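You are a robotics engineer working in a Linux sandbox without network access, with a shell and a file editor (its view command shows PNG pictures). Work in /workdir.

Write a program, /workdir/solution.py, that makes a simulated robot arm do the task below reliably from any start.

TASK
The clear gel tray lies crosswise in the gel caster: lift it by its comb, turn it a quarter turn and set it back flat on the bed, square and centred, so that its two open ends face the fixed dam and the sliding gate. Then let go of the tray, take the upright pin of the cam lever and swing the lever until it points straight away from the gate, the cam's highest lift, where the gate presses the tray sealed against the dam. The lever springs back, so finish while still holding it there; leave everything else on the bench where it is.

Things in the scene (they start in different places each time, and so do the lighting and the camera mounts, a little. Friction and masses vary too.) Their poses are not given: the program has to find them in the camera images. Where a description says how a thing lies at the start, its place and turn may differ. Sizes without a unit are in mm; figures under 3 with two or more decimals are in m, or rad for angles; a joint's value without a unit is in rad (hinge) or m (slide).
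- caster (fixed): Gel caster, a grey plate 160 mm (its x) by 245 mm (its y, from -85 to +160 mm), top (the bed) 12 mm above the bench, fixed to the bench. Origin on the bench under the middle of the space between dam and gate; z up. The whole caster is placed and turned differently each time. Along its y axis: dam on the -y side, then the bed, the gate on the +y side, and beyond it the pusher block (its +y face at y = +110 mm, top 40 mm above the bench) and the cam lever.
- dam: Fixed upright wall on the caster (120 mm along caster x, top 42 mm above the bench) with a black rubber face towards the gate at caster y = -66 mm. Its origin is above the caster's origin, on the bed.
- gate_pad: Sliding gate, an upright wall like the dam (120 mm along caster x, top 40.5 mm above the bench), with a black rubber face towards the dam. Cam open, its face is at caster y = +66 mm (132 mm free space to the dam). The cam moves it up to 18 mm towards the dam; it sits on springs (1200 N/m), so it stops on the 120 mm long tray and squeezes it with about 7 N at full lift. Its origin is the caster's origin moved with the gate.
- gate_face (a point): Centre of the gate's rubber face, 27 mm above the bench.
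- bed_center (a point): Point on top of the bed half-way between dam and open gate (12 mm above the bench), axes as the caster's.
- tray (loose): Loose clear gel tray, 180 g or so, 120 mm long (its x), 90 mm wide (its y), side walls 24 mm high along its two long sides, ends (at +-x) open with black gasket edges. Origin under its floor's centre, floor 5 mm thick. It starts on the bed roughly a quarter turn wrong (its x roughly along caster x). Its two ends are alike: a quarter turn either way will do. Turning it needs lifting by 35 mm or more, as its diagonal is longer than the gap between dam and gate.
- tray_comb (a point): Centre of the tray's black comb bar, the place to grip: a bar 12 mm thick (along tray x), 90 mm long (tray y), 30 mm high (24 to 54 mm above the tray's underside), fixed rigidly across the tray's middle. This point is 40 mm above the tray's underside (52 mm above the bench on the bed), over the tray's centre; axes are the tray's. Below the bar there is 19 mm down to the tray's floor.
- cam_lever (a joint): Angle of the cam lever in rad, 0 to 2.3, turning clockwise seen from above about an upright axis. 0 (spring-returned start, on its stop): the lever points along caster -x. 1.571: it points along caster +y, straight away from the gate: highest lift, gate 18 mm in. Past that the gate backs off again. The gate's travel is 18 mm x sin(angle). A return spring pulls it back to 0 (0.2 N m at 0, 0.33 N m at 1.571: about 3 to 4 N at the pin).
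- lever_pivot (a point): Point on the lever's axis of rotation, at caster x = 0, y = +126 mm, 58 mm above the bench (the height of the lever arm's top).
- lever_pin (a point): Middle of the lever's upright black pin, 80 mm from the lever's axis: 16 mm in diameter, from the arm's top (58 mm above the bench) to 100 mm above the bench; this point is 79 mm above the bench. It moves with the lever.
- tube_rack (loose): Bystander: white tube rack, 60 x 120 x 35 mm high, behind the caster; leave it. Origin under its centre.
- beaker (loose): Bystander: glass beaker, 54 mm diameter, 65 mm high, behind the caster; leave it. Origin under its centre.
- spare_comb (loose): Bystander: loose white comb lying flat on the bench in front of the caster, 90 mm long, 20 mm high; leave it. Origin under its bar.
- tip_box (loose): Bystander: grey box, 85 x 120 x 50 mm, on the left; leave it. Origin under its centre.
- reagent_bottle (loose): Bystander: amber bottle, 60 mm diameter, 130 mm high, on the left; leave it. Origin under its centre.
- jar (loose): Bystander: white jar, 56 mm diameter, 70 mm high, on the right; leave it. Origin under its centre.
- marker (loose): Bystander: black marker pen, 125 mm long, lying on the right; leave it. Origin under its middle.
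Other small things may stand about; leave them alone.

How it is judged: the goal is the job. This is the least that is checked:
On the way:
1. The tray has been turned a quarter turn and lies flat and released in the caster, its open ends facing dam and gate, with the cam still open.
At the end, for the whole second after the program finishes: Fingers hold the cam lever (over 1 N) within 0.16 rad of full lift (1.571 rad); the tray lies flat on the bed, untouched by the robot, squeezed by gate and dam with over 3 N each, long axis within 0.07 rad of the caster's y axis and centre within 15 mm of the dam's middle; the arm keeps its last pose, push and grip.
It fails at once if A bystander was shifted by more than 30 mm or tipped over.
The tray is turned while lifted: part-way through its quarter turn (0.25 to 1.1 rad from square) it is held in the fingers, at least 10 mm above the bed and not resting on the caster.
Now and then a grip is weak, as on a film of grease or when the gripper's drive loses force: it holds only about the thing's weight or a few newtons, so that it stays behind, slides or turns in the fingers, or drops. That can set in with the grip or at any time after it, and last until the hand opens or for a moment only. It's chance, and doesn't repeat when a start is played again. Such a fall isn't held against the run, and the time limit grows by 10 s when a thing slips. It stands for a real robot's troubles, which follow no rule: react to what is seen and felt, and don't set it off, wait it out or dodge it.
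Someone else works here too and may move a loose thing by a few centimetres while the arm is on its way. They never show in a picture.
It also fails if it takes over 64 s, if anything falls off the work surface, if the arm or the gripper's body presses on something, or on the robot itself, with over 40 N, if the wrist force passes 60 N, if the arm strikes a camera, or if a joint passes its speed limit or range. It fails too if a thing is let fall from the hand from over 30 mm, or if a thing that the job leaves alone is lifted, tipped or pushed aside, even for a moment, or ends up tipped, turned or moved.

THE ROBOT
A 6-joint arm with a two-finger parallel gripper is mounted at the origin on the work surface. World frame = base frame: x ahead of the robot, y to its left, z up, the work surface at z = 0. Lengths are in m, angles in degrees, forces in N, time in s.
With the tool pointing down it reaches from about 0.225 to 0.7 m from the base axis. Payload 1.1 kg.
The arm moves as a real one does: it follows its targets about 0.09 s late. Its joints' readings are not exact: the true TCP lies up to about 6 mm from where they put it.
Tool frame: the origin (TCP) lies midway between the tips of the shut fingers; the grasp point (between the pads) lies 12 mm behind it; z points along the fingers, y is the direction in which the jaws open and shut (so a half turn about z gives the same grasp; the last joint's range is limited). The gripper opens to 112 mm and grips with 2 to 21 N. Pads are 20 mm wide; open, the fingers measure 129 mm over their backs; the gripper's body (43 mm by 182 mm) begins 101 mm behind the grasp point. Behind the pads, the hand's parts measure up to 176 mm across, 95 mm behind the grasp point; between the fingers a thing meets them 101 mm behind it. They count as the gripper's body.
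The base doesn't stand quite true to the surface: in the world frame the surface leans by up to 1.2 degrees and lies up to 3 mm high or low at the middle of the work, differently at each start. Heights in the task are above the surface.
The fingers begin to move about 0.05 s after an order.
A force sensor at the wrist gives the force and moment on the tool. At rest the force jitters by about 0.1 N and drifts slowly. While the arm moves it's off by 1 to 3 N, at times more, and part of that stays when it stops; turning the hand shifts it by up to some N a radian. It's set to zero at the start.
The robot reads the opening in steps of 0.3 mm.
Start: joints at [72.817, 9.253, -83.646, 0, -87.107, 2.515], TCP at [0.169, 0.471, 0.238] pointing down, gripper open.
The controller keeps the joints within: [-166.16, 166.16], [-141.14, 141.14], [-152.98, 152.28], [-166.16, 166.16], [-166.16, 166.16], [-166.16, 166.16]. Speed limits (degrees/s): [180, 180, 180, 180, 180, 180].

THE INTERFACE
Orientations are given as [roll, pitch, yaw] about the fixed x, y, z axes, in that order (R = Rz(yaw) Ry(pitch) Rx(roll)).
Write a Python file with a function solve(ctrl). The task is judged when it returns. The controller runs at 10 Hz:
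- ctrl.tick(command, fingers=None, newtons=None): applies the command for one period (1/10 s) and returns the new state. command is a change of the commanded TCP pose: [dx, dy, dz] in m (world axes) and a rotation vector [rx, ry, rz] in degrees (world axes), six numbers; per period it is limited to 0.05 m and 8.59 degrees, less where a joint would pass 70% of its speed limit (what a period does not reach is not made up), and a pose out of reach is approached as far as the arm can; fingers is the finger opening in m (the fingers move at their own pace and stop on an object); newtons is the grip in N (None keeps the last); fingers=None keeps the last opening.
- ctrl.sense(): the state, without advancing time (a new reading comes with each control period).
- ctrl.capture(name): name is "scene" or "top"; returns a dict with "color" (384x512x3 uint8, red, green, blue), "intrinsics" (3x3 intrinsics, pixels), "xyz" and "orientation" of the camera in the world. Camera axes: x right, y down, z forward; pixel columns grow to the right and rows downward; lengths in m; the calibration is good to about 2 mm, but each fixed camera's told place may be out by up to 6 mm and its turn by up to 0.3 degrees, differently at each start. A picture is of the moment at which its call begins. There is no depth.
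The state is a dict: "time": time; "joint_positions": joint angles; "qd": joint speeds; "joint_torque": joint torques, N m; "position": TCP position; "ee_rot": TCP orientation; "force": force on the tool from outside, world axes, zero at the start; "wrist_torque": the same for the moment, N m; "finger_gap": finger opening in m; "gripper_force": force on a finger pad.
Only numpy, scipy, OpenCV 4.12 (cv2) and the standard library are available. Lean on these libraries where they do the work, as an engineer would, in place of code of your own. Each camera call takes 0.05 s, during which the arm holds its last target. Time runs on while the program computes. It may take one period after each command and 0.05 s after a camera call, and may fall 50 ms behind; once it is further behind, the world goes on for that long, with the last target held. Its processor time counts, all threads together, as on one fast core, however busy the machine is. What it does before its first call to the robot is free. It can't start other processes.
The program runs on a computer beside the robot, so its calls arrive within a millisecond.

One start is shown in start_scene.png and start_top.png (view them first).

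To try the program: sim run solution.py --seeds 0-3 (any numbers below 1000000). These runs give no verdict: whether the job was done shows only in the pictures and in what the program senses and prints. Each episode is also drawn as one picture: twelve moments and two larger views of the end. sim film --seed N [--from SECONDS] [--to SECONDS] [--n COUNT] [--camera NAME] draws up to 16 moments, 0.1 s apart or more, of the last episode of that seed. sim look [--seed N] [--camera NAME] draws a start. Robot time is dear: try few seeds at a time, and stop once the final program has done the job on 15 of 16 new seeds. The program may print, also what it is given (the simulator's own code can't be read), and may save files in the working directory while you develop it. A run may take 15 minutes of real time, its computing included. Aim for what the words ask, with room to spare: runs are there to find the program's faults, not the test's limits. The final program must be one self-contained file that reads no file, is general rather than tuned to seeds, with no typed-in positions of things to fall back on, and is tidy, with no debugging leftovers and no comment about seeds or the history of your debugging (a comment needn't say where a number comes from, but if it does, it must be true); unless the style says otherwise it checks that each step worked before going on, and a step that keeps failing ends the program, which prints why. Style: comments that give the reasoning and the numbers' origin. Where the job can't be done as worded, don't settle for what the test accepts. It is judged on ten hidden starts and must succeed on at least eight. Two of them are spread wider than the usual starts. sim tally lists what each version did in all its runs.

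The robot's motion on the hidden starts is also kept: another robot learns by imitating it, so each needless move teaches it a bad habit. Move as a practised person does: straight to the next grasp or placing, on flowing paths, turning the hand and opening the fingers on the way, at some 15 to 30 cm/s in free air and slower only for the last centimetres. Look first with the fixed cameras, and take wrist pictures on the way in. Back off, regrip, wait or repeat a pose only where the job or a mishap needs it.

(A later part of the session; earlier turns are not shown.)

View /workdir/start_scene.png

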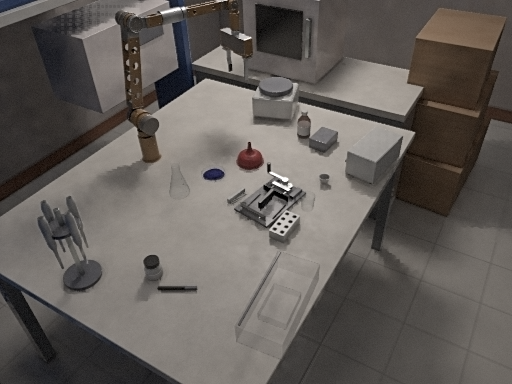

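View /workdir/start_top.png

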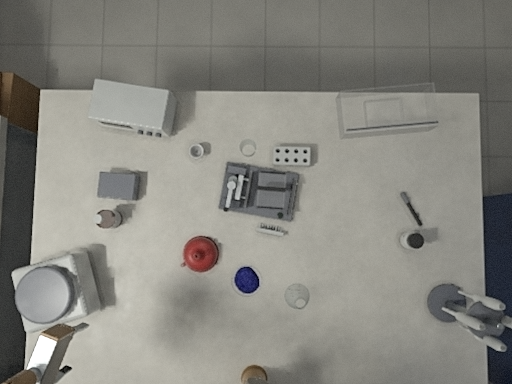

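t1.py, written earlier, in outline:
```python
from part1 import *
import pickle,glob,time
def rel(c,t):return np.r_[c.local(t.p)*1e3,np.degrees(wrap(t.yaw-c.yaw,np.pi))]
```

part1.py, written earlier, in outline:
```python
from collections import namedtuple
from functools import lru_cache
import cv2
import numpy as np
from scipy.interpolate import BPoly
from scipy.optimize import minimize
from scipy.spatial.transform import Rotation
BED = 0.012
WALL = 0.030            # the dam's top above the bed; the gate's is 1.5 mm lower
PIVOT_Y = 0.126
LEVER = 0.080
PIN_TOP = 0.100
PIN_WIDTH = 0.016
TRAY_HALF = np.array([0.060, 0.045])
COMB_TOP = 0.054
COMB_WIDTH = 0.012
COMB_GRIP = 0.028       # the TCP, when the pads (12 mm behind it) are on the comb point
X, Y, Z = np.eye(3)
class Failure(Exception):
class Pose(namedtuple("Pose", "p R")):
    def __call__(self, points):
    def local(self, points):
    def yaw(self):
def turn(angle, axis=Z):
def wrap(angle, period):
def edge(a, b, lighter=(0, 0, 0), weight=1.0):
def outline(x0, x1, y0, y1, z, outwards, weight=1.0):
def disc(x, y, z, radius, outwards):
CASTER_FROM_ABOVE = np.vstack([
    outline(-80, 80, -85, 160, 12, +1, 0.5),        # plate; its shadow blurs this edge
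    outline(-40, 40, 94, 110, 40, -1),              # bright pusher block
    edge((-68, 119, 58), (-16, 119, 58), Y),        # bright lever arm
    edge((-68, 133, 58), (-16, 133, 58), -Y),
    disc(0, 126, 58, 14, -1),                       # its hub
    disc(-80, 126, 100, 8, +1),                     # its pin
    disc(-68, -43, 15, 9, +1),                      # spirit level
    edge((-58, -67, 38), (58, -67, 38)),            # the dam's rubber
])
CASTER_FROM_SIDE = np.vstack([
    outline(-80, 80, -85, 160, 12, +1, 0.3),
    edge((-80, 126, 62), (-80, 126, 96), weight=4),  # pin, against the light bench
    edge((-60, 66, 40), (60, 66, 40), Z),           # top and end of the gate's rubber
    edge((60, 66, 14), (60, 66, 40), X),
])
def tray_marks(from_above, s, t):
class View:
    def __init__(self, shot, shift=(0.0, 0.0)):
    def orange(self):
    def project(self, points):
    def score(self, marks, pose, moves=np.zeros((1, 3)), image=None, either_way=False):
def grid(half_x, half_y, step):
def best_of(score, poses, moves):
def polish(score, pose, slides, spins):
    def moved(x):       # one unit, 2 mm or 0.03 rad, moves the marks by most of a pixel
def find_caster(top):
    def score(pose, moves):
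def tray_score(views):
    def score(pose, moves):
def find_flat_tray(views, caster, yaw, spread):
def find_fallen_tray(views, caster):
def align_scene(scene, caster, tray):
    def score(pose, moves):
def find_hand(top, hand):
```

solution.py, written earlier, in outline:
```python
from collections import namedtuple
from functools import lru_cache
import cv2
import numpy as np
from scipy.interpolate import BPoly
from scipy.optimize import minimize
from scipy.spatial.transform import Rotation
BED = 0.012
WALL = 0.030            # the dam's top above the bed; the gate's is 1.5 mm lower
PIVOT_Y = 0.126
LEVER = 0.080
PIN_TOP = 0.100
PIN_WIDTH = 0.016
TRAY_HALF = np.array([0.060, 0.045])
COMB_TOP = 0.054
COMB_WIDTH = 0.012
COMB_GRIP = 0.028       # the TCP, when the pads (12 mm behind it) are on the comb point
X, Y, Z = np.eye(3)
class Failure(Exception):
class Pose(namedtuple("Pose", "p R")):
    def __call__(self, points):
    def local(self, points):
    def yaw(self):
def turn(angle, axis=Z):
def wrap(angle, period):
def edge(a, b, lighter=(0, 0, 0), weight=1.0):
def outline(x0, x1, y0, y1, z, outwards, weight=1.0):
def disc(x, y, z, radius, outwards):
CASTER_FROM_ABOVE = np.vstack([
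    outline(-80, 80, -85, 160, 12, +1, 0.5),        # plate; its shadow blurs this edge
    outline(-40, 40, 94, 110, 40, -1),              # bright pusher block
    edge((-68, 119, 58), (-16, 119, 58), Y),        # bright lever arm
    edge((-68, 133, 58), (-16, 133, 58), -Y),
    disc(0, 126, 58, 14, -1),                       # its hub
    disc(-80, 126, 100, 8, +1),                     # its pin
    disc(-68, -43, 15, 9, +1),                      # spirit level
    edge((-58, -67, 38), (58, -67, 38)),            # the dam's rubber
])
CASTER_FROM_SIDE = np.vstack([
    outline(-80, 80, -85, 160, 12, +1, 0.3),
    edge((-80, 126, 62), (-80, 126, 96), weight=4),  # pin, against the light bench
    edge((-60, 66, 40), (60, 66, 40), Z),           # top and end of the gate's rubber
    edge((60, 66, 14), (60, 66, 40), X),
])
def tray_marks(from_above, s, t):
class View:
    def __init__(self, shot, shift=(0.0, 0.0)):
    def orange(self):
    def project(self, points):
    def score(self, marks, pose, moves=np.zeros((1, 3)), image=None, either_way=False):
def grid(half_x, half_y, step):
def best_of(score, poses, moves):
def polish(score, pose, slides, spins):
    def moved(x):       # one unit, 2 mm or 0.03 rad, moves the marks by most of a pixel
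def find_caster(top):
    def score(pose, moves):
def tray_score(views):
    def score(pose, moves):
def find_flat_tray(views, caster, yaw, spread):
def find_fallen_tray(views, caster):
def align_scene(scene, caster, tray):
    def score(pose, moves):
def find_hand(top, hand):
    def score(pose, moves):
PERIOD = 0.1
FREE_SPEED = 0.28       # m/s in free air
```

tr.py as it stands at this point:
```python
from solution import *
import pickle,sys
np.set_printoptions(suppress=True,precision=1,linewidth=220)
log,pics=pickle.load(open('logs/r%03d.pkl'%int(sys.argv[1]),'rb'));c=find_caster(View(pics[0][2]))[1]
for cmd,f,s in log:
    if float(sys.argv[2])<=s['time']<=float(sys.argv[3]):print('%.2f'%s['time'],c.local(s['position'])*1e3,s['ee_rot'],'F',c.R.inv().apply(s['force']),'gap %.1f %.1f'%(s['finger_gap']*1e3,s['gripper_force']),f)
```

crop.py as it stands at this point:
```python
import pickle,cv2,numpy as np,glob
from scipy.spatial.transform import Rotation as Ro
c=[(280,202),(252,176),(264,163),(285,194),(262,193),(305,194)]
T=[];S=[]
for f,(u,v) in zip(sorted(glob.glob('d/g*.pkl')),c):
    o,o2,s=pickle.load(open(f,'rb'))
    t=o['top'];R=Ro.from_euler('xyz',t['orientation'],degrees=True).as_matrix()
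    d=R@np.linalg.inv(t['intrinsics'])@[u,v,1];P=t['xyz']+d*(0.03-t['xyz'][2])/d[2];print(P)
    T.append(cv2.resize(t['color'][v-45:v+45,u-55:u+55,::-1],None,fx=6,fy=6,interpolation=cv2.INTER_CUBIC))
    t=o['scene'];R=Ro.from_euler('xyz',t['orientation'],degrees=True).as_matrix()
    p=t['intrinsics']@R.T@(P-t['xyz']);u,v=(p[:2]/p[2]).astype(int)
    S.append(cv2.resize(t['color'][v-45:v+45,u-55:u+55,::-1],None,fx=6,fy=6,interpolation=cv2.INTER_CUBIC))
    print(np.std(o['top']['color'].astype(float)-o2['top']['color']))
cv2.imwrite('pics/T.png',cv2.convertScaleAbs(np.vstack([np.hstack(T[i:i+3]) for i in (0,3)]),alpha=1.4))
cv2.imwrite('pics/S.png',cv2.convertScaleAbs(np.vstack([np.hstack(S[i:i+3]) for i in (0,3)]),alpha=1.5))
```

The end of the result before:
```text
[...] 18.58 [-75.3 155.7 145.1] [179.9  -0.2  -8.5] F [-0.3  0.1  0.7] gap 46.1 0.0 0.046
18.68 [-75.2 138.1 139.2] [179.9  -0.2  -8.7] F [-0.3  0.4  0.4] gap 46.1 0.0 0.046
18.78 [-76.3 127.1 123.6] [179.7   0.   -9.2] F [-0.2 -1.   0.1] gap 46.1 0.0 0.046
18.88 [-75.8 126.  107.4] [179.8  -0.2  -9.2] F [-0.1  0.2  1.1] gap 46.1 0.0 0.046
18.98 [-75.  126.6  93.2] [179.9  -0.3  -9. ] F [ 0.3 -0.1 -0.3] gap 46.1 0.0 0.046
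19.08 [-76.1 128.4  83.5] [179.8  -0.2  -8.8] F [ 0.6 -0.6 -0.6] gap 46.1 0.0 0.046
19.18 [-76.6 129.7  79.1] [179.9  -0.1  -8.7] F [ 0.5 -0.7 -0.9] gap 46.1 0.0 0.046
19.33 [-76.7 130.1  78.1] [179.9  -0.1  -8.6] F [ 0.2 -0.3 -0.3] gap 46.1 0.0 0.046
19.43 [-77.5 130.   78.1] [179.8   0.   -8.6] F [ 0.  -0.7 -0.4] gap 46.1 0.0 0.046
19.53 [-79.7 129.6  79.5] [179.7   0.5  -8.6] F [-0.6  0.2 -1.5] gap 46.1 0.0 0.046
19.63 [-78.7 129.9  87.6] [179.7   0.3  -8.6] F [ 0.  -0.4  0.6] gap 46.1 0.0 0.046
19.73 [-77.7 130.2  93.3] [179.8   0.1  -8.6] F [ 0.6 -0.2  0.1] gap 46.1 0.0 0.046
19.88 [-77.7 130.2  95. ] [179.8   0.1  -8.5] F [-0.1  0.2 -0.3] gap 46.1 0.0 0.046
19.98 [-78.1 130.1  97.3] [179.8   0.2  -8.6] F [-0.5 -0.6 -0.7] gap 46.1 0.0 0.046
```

```bash
cd /workdir; cat > pv.py <<'E'
from solution import *
import pickle,sys
from t1 import draw
rows=[]
for k in sys.argv[1].split(','):
    log,pics=pickle.load(open('logs/r%03d.pkl'%int(k),'rb'));c=find_caster(View(pics[0][2]))[1]
    for i in map(int,sys.argv[2].split(',')):
        im=draw(View(pics[i][2]),[],c,4);cv2.putText(im,'%s %.1f'%(k,pics[i][1]['time']),(5,20),0,.6,(0,0,255));rows.append(im)
rows+=[rows[0]*0]*(-len(rows)%5)
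cv2.imwrite('pics/T.png',np.vstack([np.hstack(rows[i:i+5]) for i in range(0,len(rows),5)]))
E
sed -i 's/^from part1/from solution/' t1.py; python3 pv.py 1,2,3 0,2,5,-2,-1
cat > t3.py <<'E'
from solution import *
import pickle,glob
H=np.arange(81,89,.5);tot=0
for f in glob.glob('logs/r*.pkl'):
    log,pics=pickle.load(open(f,'rb'))
    for n,s,o in pics[2:6]:
        if n!='top':continue
        h=Pose(s['position'],Rotation.from_euler('xyz',s['ee_rot'],degrees=True));v=View(o);og=v.orange()
        tot=tot+np.array([v.score(np.vstack([edge((-20,k*y,-185),(20,k*y,-185),k*Y) for k in(-1,1)]),h,grid(.014,.014,.0005),og).max() for y in H])
print(dict(zip(H.tolist(),tot.round(2).tolist())))
E
python3 t3.py; python3 tr.py 2 4.8 10.9 | awk 'NR<8||NR>38'; python3 tr.py 3 7.6 8.6;python3 tr.py 3 10.3 13
```

View /workdir/pics/T.png

```text
{81.0: 4.99, 81.5: 5.08, 82.0: 5.19, 82.5: 5.27, 83.0: 5.34, 83.5: 5.35, 84.0: 5.29, 84.5: 5.13, 85.0: 4.9, 85.5: 4.67, 86.0: 4.38, 86.5: 3.95, 87.0: 3.42, 87.5: 2.9, 88.0: 2.43, 88.5: 2.22}
4.88 [-8.7  4.1 42. ] [179.8  -0.   86.5] F [-0.5  0.5  0.6] gap 12.0 13.9 0.0
4.98 [-8.7  4.1 41.9] [179.8  -0.   86.5] F [-0.5  0.5 -0. ] gap 12.0 13.9 None
5.08 [-10.    4.4  42.6] [-180.    -0.    86.5] F [ 1.1 -0.8 -0.5] gap 12.0 14.0 None
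5.18 [-14.1   5.1  47.6] [-179.3   -0.1   86.3] F [-1.1 -0.5 -3.1] gap 12.0 14.0 None
5.28 [-13.3   4.9  62.8] [-179.4   -0.1   85.5] F [-0.3 -0.5 -3.5] gap 11.7 14.0 None
5.38 [-9.3  3.8 79.6] [180.   -0.   82.5] F [1.1 0.  1.1] gap 1.6 0.0 None
5.48 [-7.6  3.4 88.5] [179.7  -0.   78.9] F [-0.2 -0.1  0.6] gap 3.6 0.0 0.046
8.83 [-1.7  6.1 99.1] [179.7  -0.3  34.5] F [-1.1  0.6 -2. ] gap 12.0 14.0 None
8.93 [-1.   6.2 99.3] [179.8  -0.3  27.4] F [ 0.6 -1.  -2.5] gap 12.0 14.0 None
9.03 [-0.1  6.4 99.4] [179.8  -0.3  20.1] F [ 0.9  1.  -2.9] gap 12.0 14.0 None
9.13 [ 0.7  6.6 99.4] [179.8  -0.3  13. ] F [-0.  -0.2 -3.6] gap 12.0 14.0 None
9.23 [ 1.4  6.7 99.4] [179.9  -0.3   7.2] F [ 0.   0.2 -2.8] gap 12.0 14.0 None
9.33 [ 1.7  6.8 99.4] [179.9  -0.3   4.2] F [-0.6 -0.7 -2.5] gap 12.0 14.0 None
9.48 [ 1.7  6.6 98.7] [179.9  -0.2   3.5] F [-0.4 -0.6 -1.7] gap 12.0 14.0 None
9.58 [ 2.4  6.4 96.3] [179.9  -0.2   3.5] F [-0.5 -0.4 -1.8] gap 12.0 14.0 None
9.68 [ 4.5  5.8 93.1] [179.8  -0.4   3.5] F [-0.  -0.6 -1.4] gap 12.0 14.0 None
9.78 [ 4.2  5.8 86.7] [179.8  -0.3   3.6] F [-0.5  0.1 -2.2] gap 12.0 14.0 None
9.88 [ 3.3  5.7 79.6] [179.8  -0.1   3.6] F [ 0.3 -0.7 -1.9] gap 12.0 14.0 None
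9.98 [ 2.8  5.5 73.1] [179.8  -0.1   3.6] F [-0.2 -1.  -3.4] gap 12.0 14.0 None
10.08 [ 2.5  5.3 66.9] [179.8  -0.    3.6] F [ 0.1  0.3 -2.9] gap 12.0 14.0 None
10.18 [ 2.4  5.2 60.8] [179.9  -0.    3.6] F [-0.3 -0.1 -2.7] gap 12.0 14.0 None
10.28 [ 2.2  5.1 54.9] [179.9  -0.    3.6] F [-0.2 -1.3 -1.9] gap 12.0 14.0 None
10.38 [ 2.   5.1 49.6] [179.9   0.    3.6] F [-0.5  0.4 -2.7] gap 12.0 14.0 None
10.48 [ 2.   5.1 46.2] [179.9   0.    3.6] F [-0.9 -0.2 -2.7] gap 12.0 14.0 None
10.58 [ 2.5  4.7 45.8] [179.8  -0.1   4. ] F [-0.4 -0.1  0.7] gap 12.0 14.0 None
10.68 [ 2.4  4.6 45.5] [179.8  -0.    3.8] F [-1.8 -0.3  2.7] gap 12.0 14.0 None
10.78 [ 2.5  4.5 44.6] [179.8  -0.1   3.7] F [-2.3 -0.   5.1] gap 12.0 14.0 None
10.88 [ 4.3  4.3 42.8] [179.7  -0.4   3.6] F [-0.4 -0.  -1.3] gap 14.9 0.0 0.046
7.64 [ 4.2  3.6 54.8] [179.8   0.2  -6.6] F [ 0.8 -0.3 -1.9] gap 12.0 14.0 None
7.74 [ 4.2  3.6 49.5] [179.8   0.2  -6.6] F [ 0.4  0.1 -2.2] gap 12.0 14.0 None
7.84 [ 4.1  3.6 46.1] [179.8   0.2  -6.6] F [ 0.4 -0.6 -2.1] gap 12.0 14.0 None
7.94 [ 4.2  3.6 44. ] [179.8   0.2  -6.6] F [ 0.9 -0.1 -1.8] gap 12.0 14.0 None
8.04 [ 4.3  3.6 42.6] [179.8   0.1  -6.6] F [ 0.8  0.4 -1.5] gap 12.0 14.0 None
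8.14 [ 4.3  3.6 41.7] [179.8   0.1  -6.6] F [ 0.8 -0.1 -0.4] gap 12.0 14.0 None
8.24 [ 4.3  3.5 41.5] [179.8   0.1  -6.6] F [ 0.9 -0.5  1.1] gap 12.0 14.0 None
8.34 [ 4.9  3.5 40.9] [179.8   0.   -6.2] F [ 0.7 -0.6  2.8] gap 12.0 14.0 None
8.44 [ 5.   3.1 40.1] [179.8  -0.   -6.4] F [-0.4 -0.2  5.4] gap 12.0 14.1 None
8.54 [ 5.   3.1 40.1] [179.8  -0.   -6.4] F [-1.4 -0.2  7.4] gap 12.0 14.1 None
10.34 [-75.4 132.6  85.3] [179.9   0.   -6.4] F [-0.   0.3  0.3] gap 46.1 0.0 0.046
10.44 [-74.9 132.1  80.1] [179.9   0.   -6.5] F [-0.1  0.5 -0.1] gap 46.1 0.0 0.046
10.59 [-74.  131.   78.3] [179.9  -0.1  -6.5] F [ 0.5 -0.2 -0.1] gap 43.2 0.0 0.0
10.69 [-73.7 130.5  77.8] [179.9  -0.1  -6.6] F [ 0.4 -0.  -0.1] gap 31.5 0.0 0.0
10.79 [-74.  130.   77.4] [179.9   0.   -6.6] F [ 0.9 -0.2  0. ] gap 18.2 0.0 0.0
10.89 [-74.1 129.4  77.3] [179.9   0.   -6.4] F [ 0.6 -1.4  0.3] gap 15.9 14.0 0.0
10.99 [-74.1 129.4  77.4] [179.9   0.   -6.4] F [ 1.1 -1.   0.8] gap 15.9 14.0 None
11.09 [-74.1 129.4  77.3] [179.8   0.1  -7.2] F [ 1.8 -0.6  1.9] gap 15.9 14.0 None
11.19 [-74.5 129.3  77.2] [179.8   0.2 -10. ] F [ 1.1 -0.8  3. ] gap 15.9 14.0 None
11.29 [-74.6 134.1  77.3] [179.7   0.4 -14.6] F [-0.3  0.   1.9] gap 15.9 14.1 None
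11.39 [-73.8 141.6  77.5] [179.6   0.5 -20.4] F [ 0.1 -1.1  2.8] gap 15.9 14.1 None
11.49 [-72.1 149.7  77.5] [179.4   0.6 -26.6] F [-1.6 -1.   4. ] gap 15.9 14.1 None
11.59 [-69.4 157.8  77.7] [179.3   0.6 -32.8] F [-1.1 -0.3  4.5] gap 15.9 14.1 None
11.69 [-65.8 165.6  77.9] [179.2   0.6 -39.1] F [-3.4 -2.3  5.5] gap 15.9 14.1 None
11.79 [-61.3 173.1  78. ] [179.1   0.6 -45.3] F [-4.3 -2.7  4.1] gap 15.9 14.2 None
11.89 [-56.1 179.9  78.1] [179.    0.5 -51.5] F [-3.1 -3.3  4.6] gap 15.9 14.2 None
11.99 [-50.  186.1  78.3] [178.9   0.5 -57.8] F [-3.  -1.6  3.1] gap 15.9 14.2 None
12.09 [-43.3 191.6  78.4] [178.9   0.4 -64.2] F [-3.  -1.2  3.8] gap 15.9 14.2 None
12.19 [-36.  196.3  78.5] [178.8   0.3 -70.5] F [-3.4 -3.3  4.6] gap 15.9 14.2 None
12.29 [-28.4 200.   78.6] [178.7   0.1 -76.7] F [-4.5 -1.3  3.1] gap 15.9 14.2 None
12.39 [-20.4 202.9  78.7] [178.7   0.  -82.9] F [-3.8 -3.2  3.5] gap 15.9 14.1 None
12.49 [-12.3 204.8  78.7] [178.7  -0.1 -89. ] F [-5.1 -2.3  3.1] gap 15.9 14.1 None
12.59 [ -4.9 205.8  78.7] [178.7  -0.2 -94.5] F [-4.8 -2.5  2.5] gap 15.9 14.0 None
12.69 [  0.2 206.   78.7] [178.7  -0.3 -98.2] F [-5.  -2.3  2.2] gap 15.9 14.0 None
12.79 [  2.5 206.1  78.7] [178.7  -0.3 -99.9] F [-4.8 -2.4  2.8] gap 15.9 14.0 None
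12.89 [  2.9 206.   78.7] [ 178.7   -0.3 -100.3] F [-4.7 -2.3  2.1] gap 15.9 14.0 None
12.99 [  2.9 206.1  78.7] [ 178.7   -0.3 -100.4] F [-4.8 -2.2  2. ] gap 15.9 14.0 None
```

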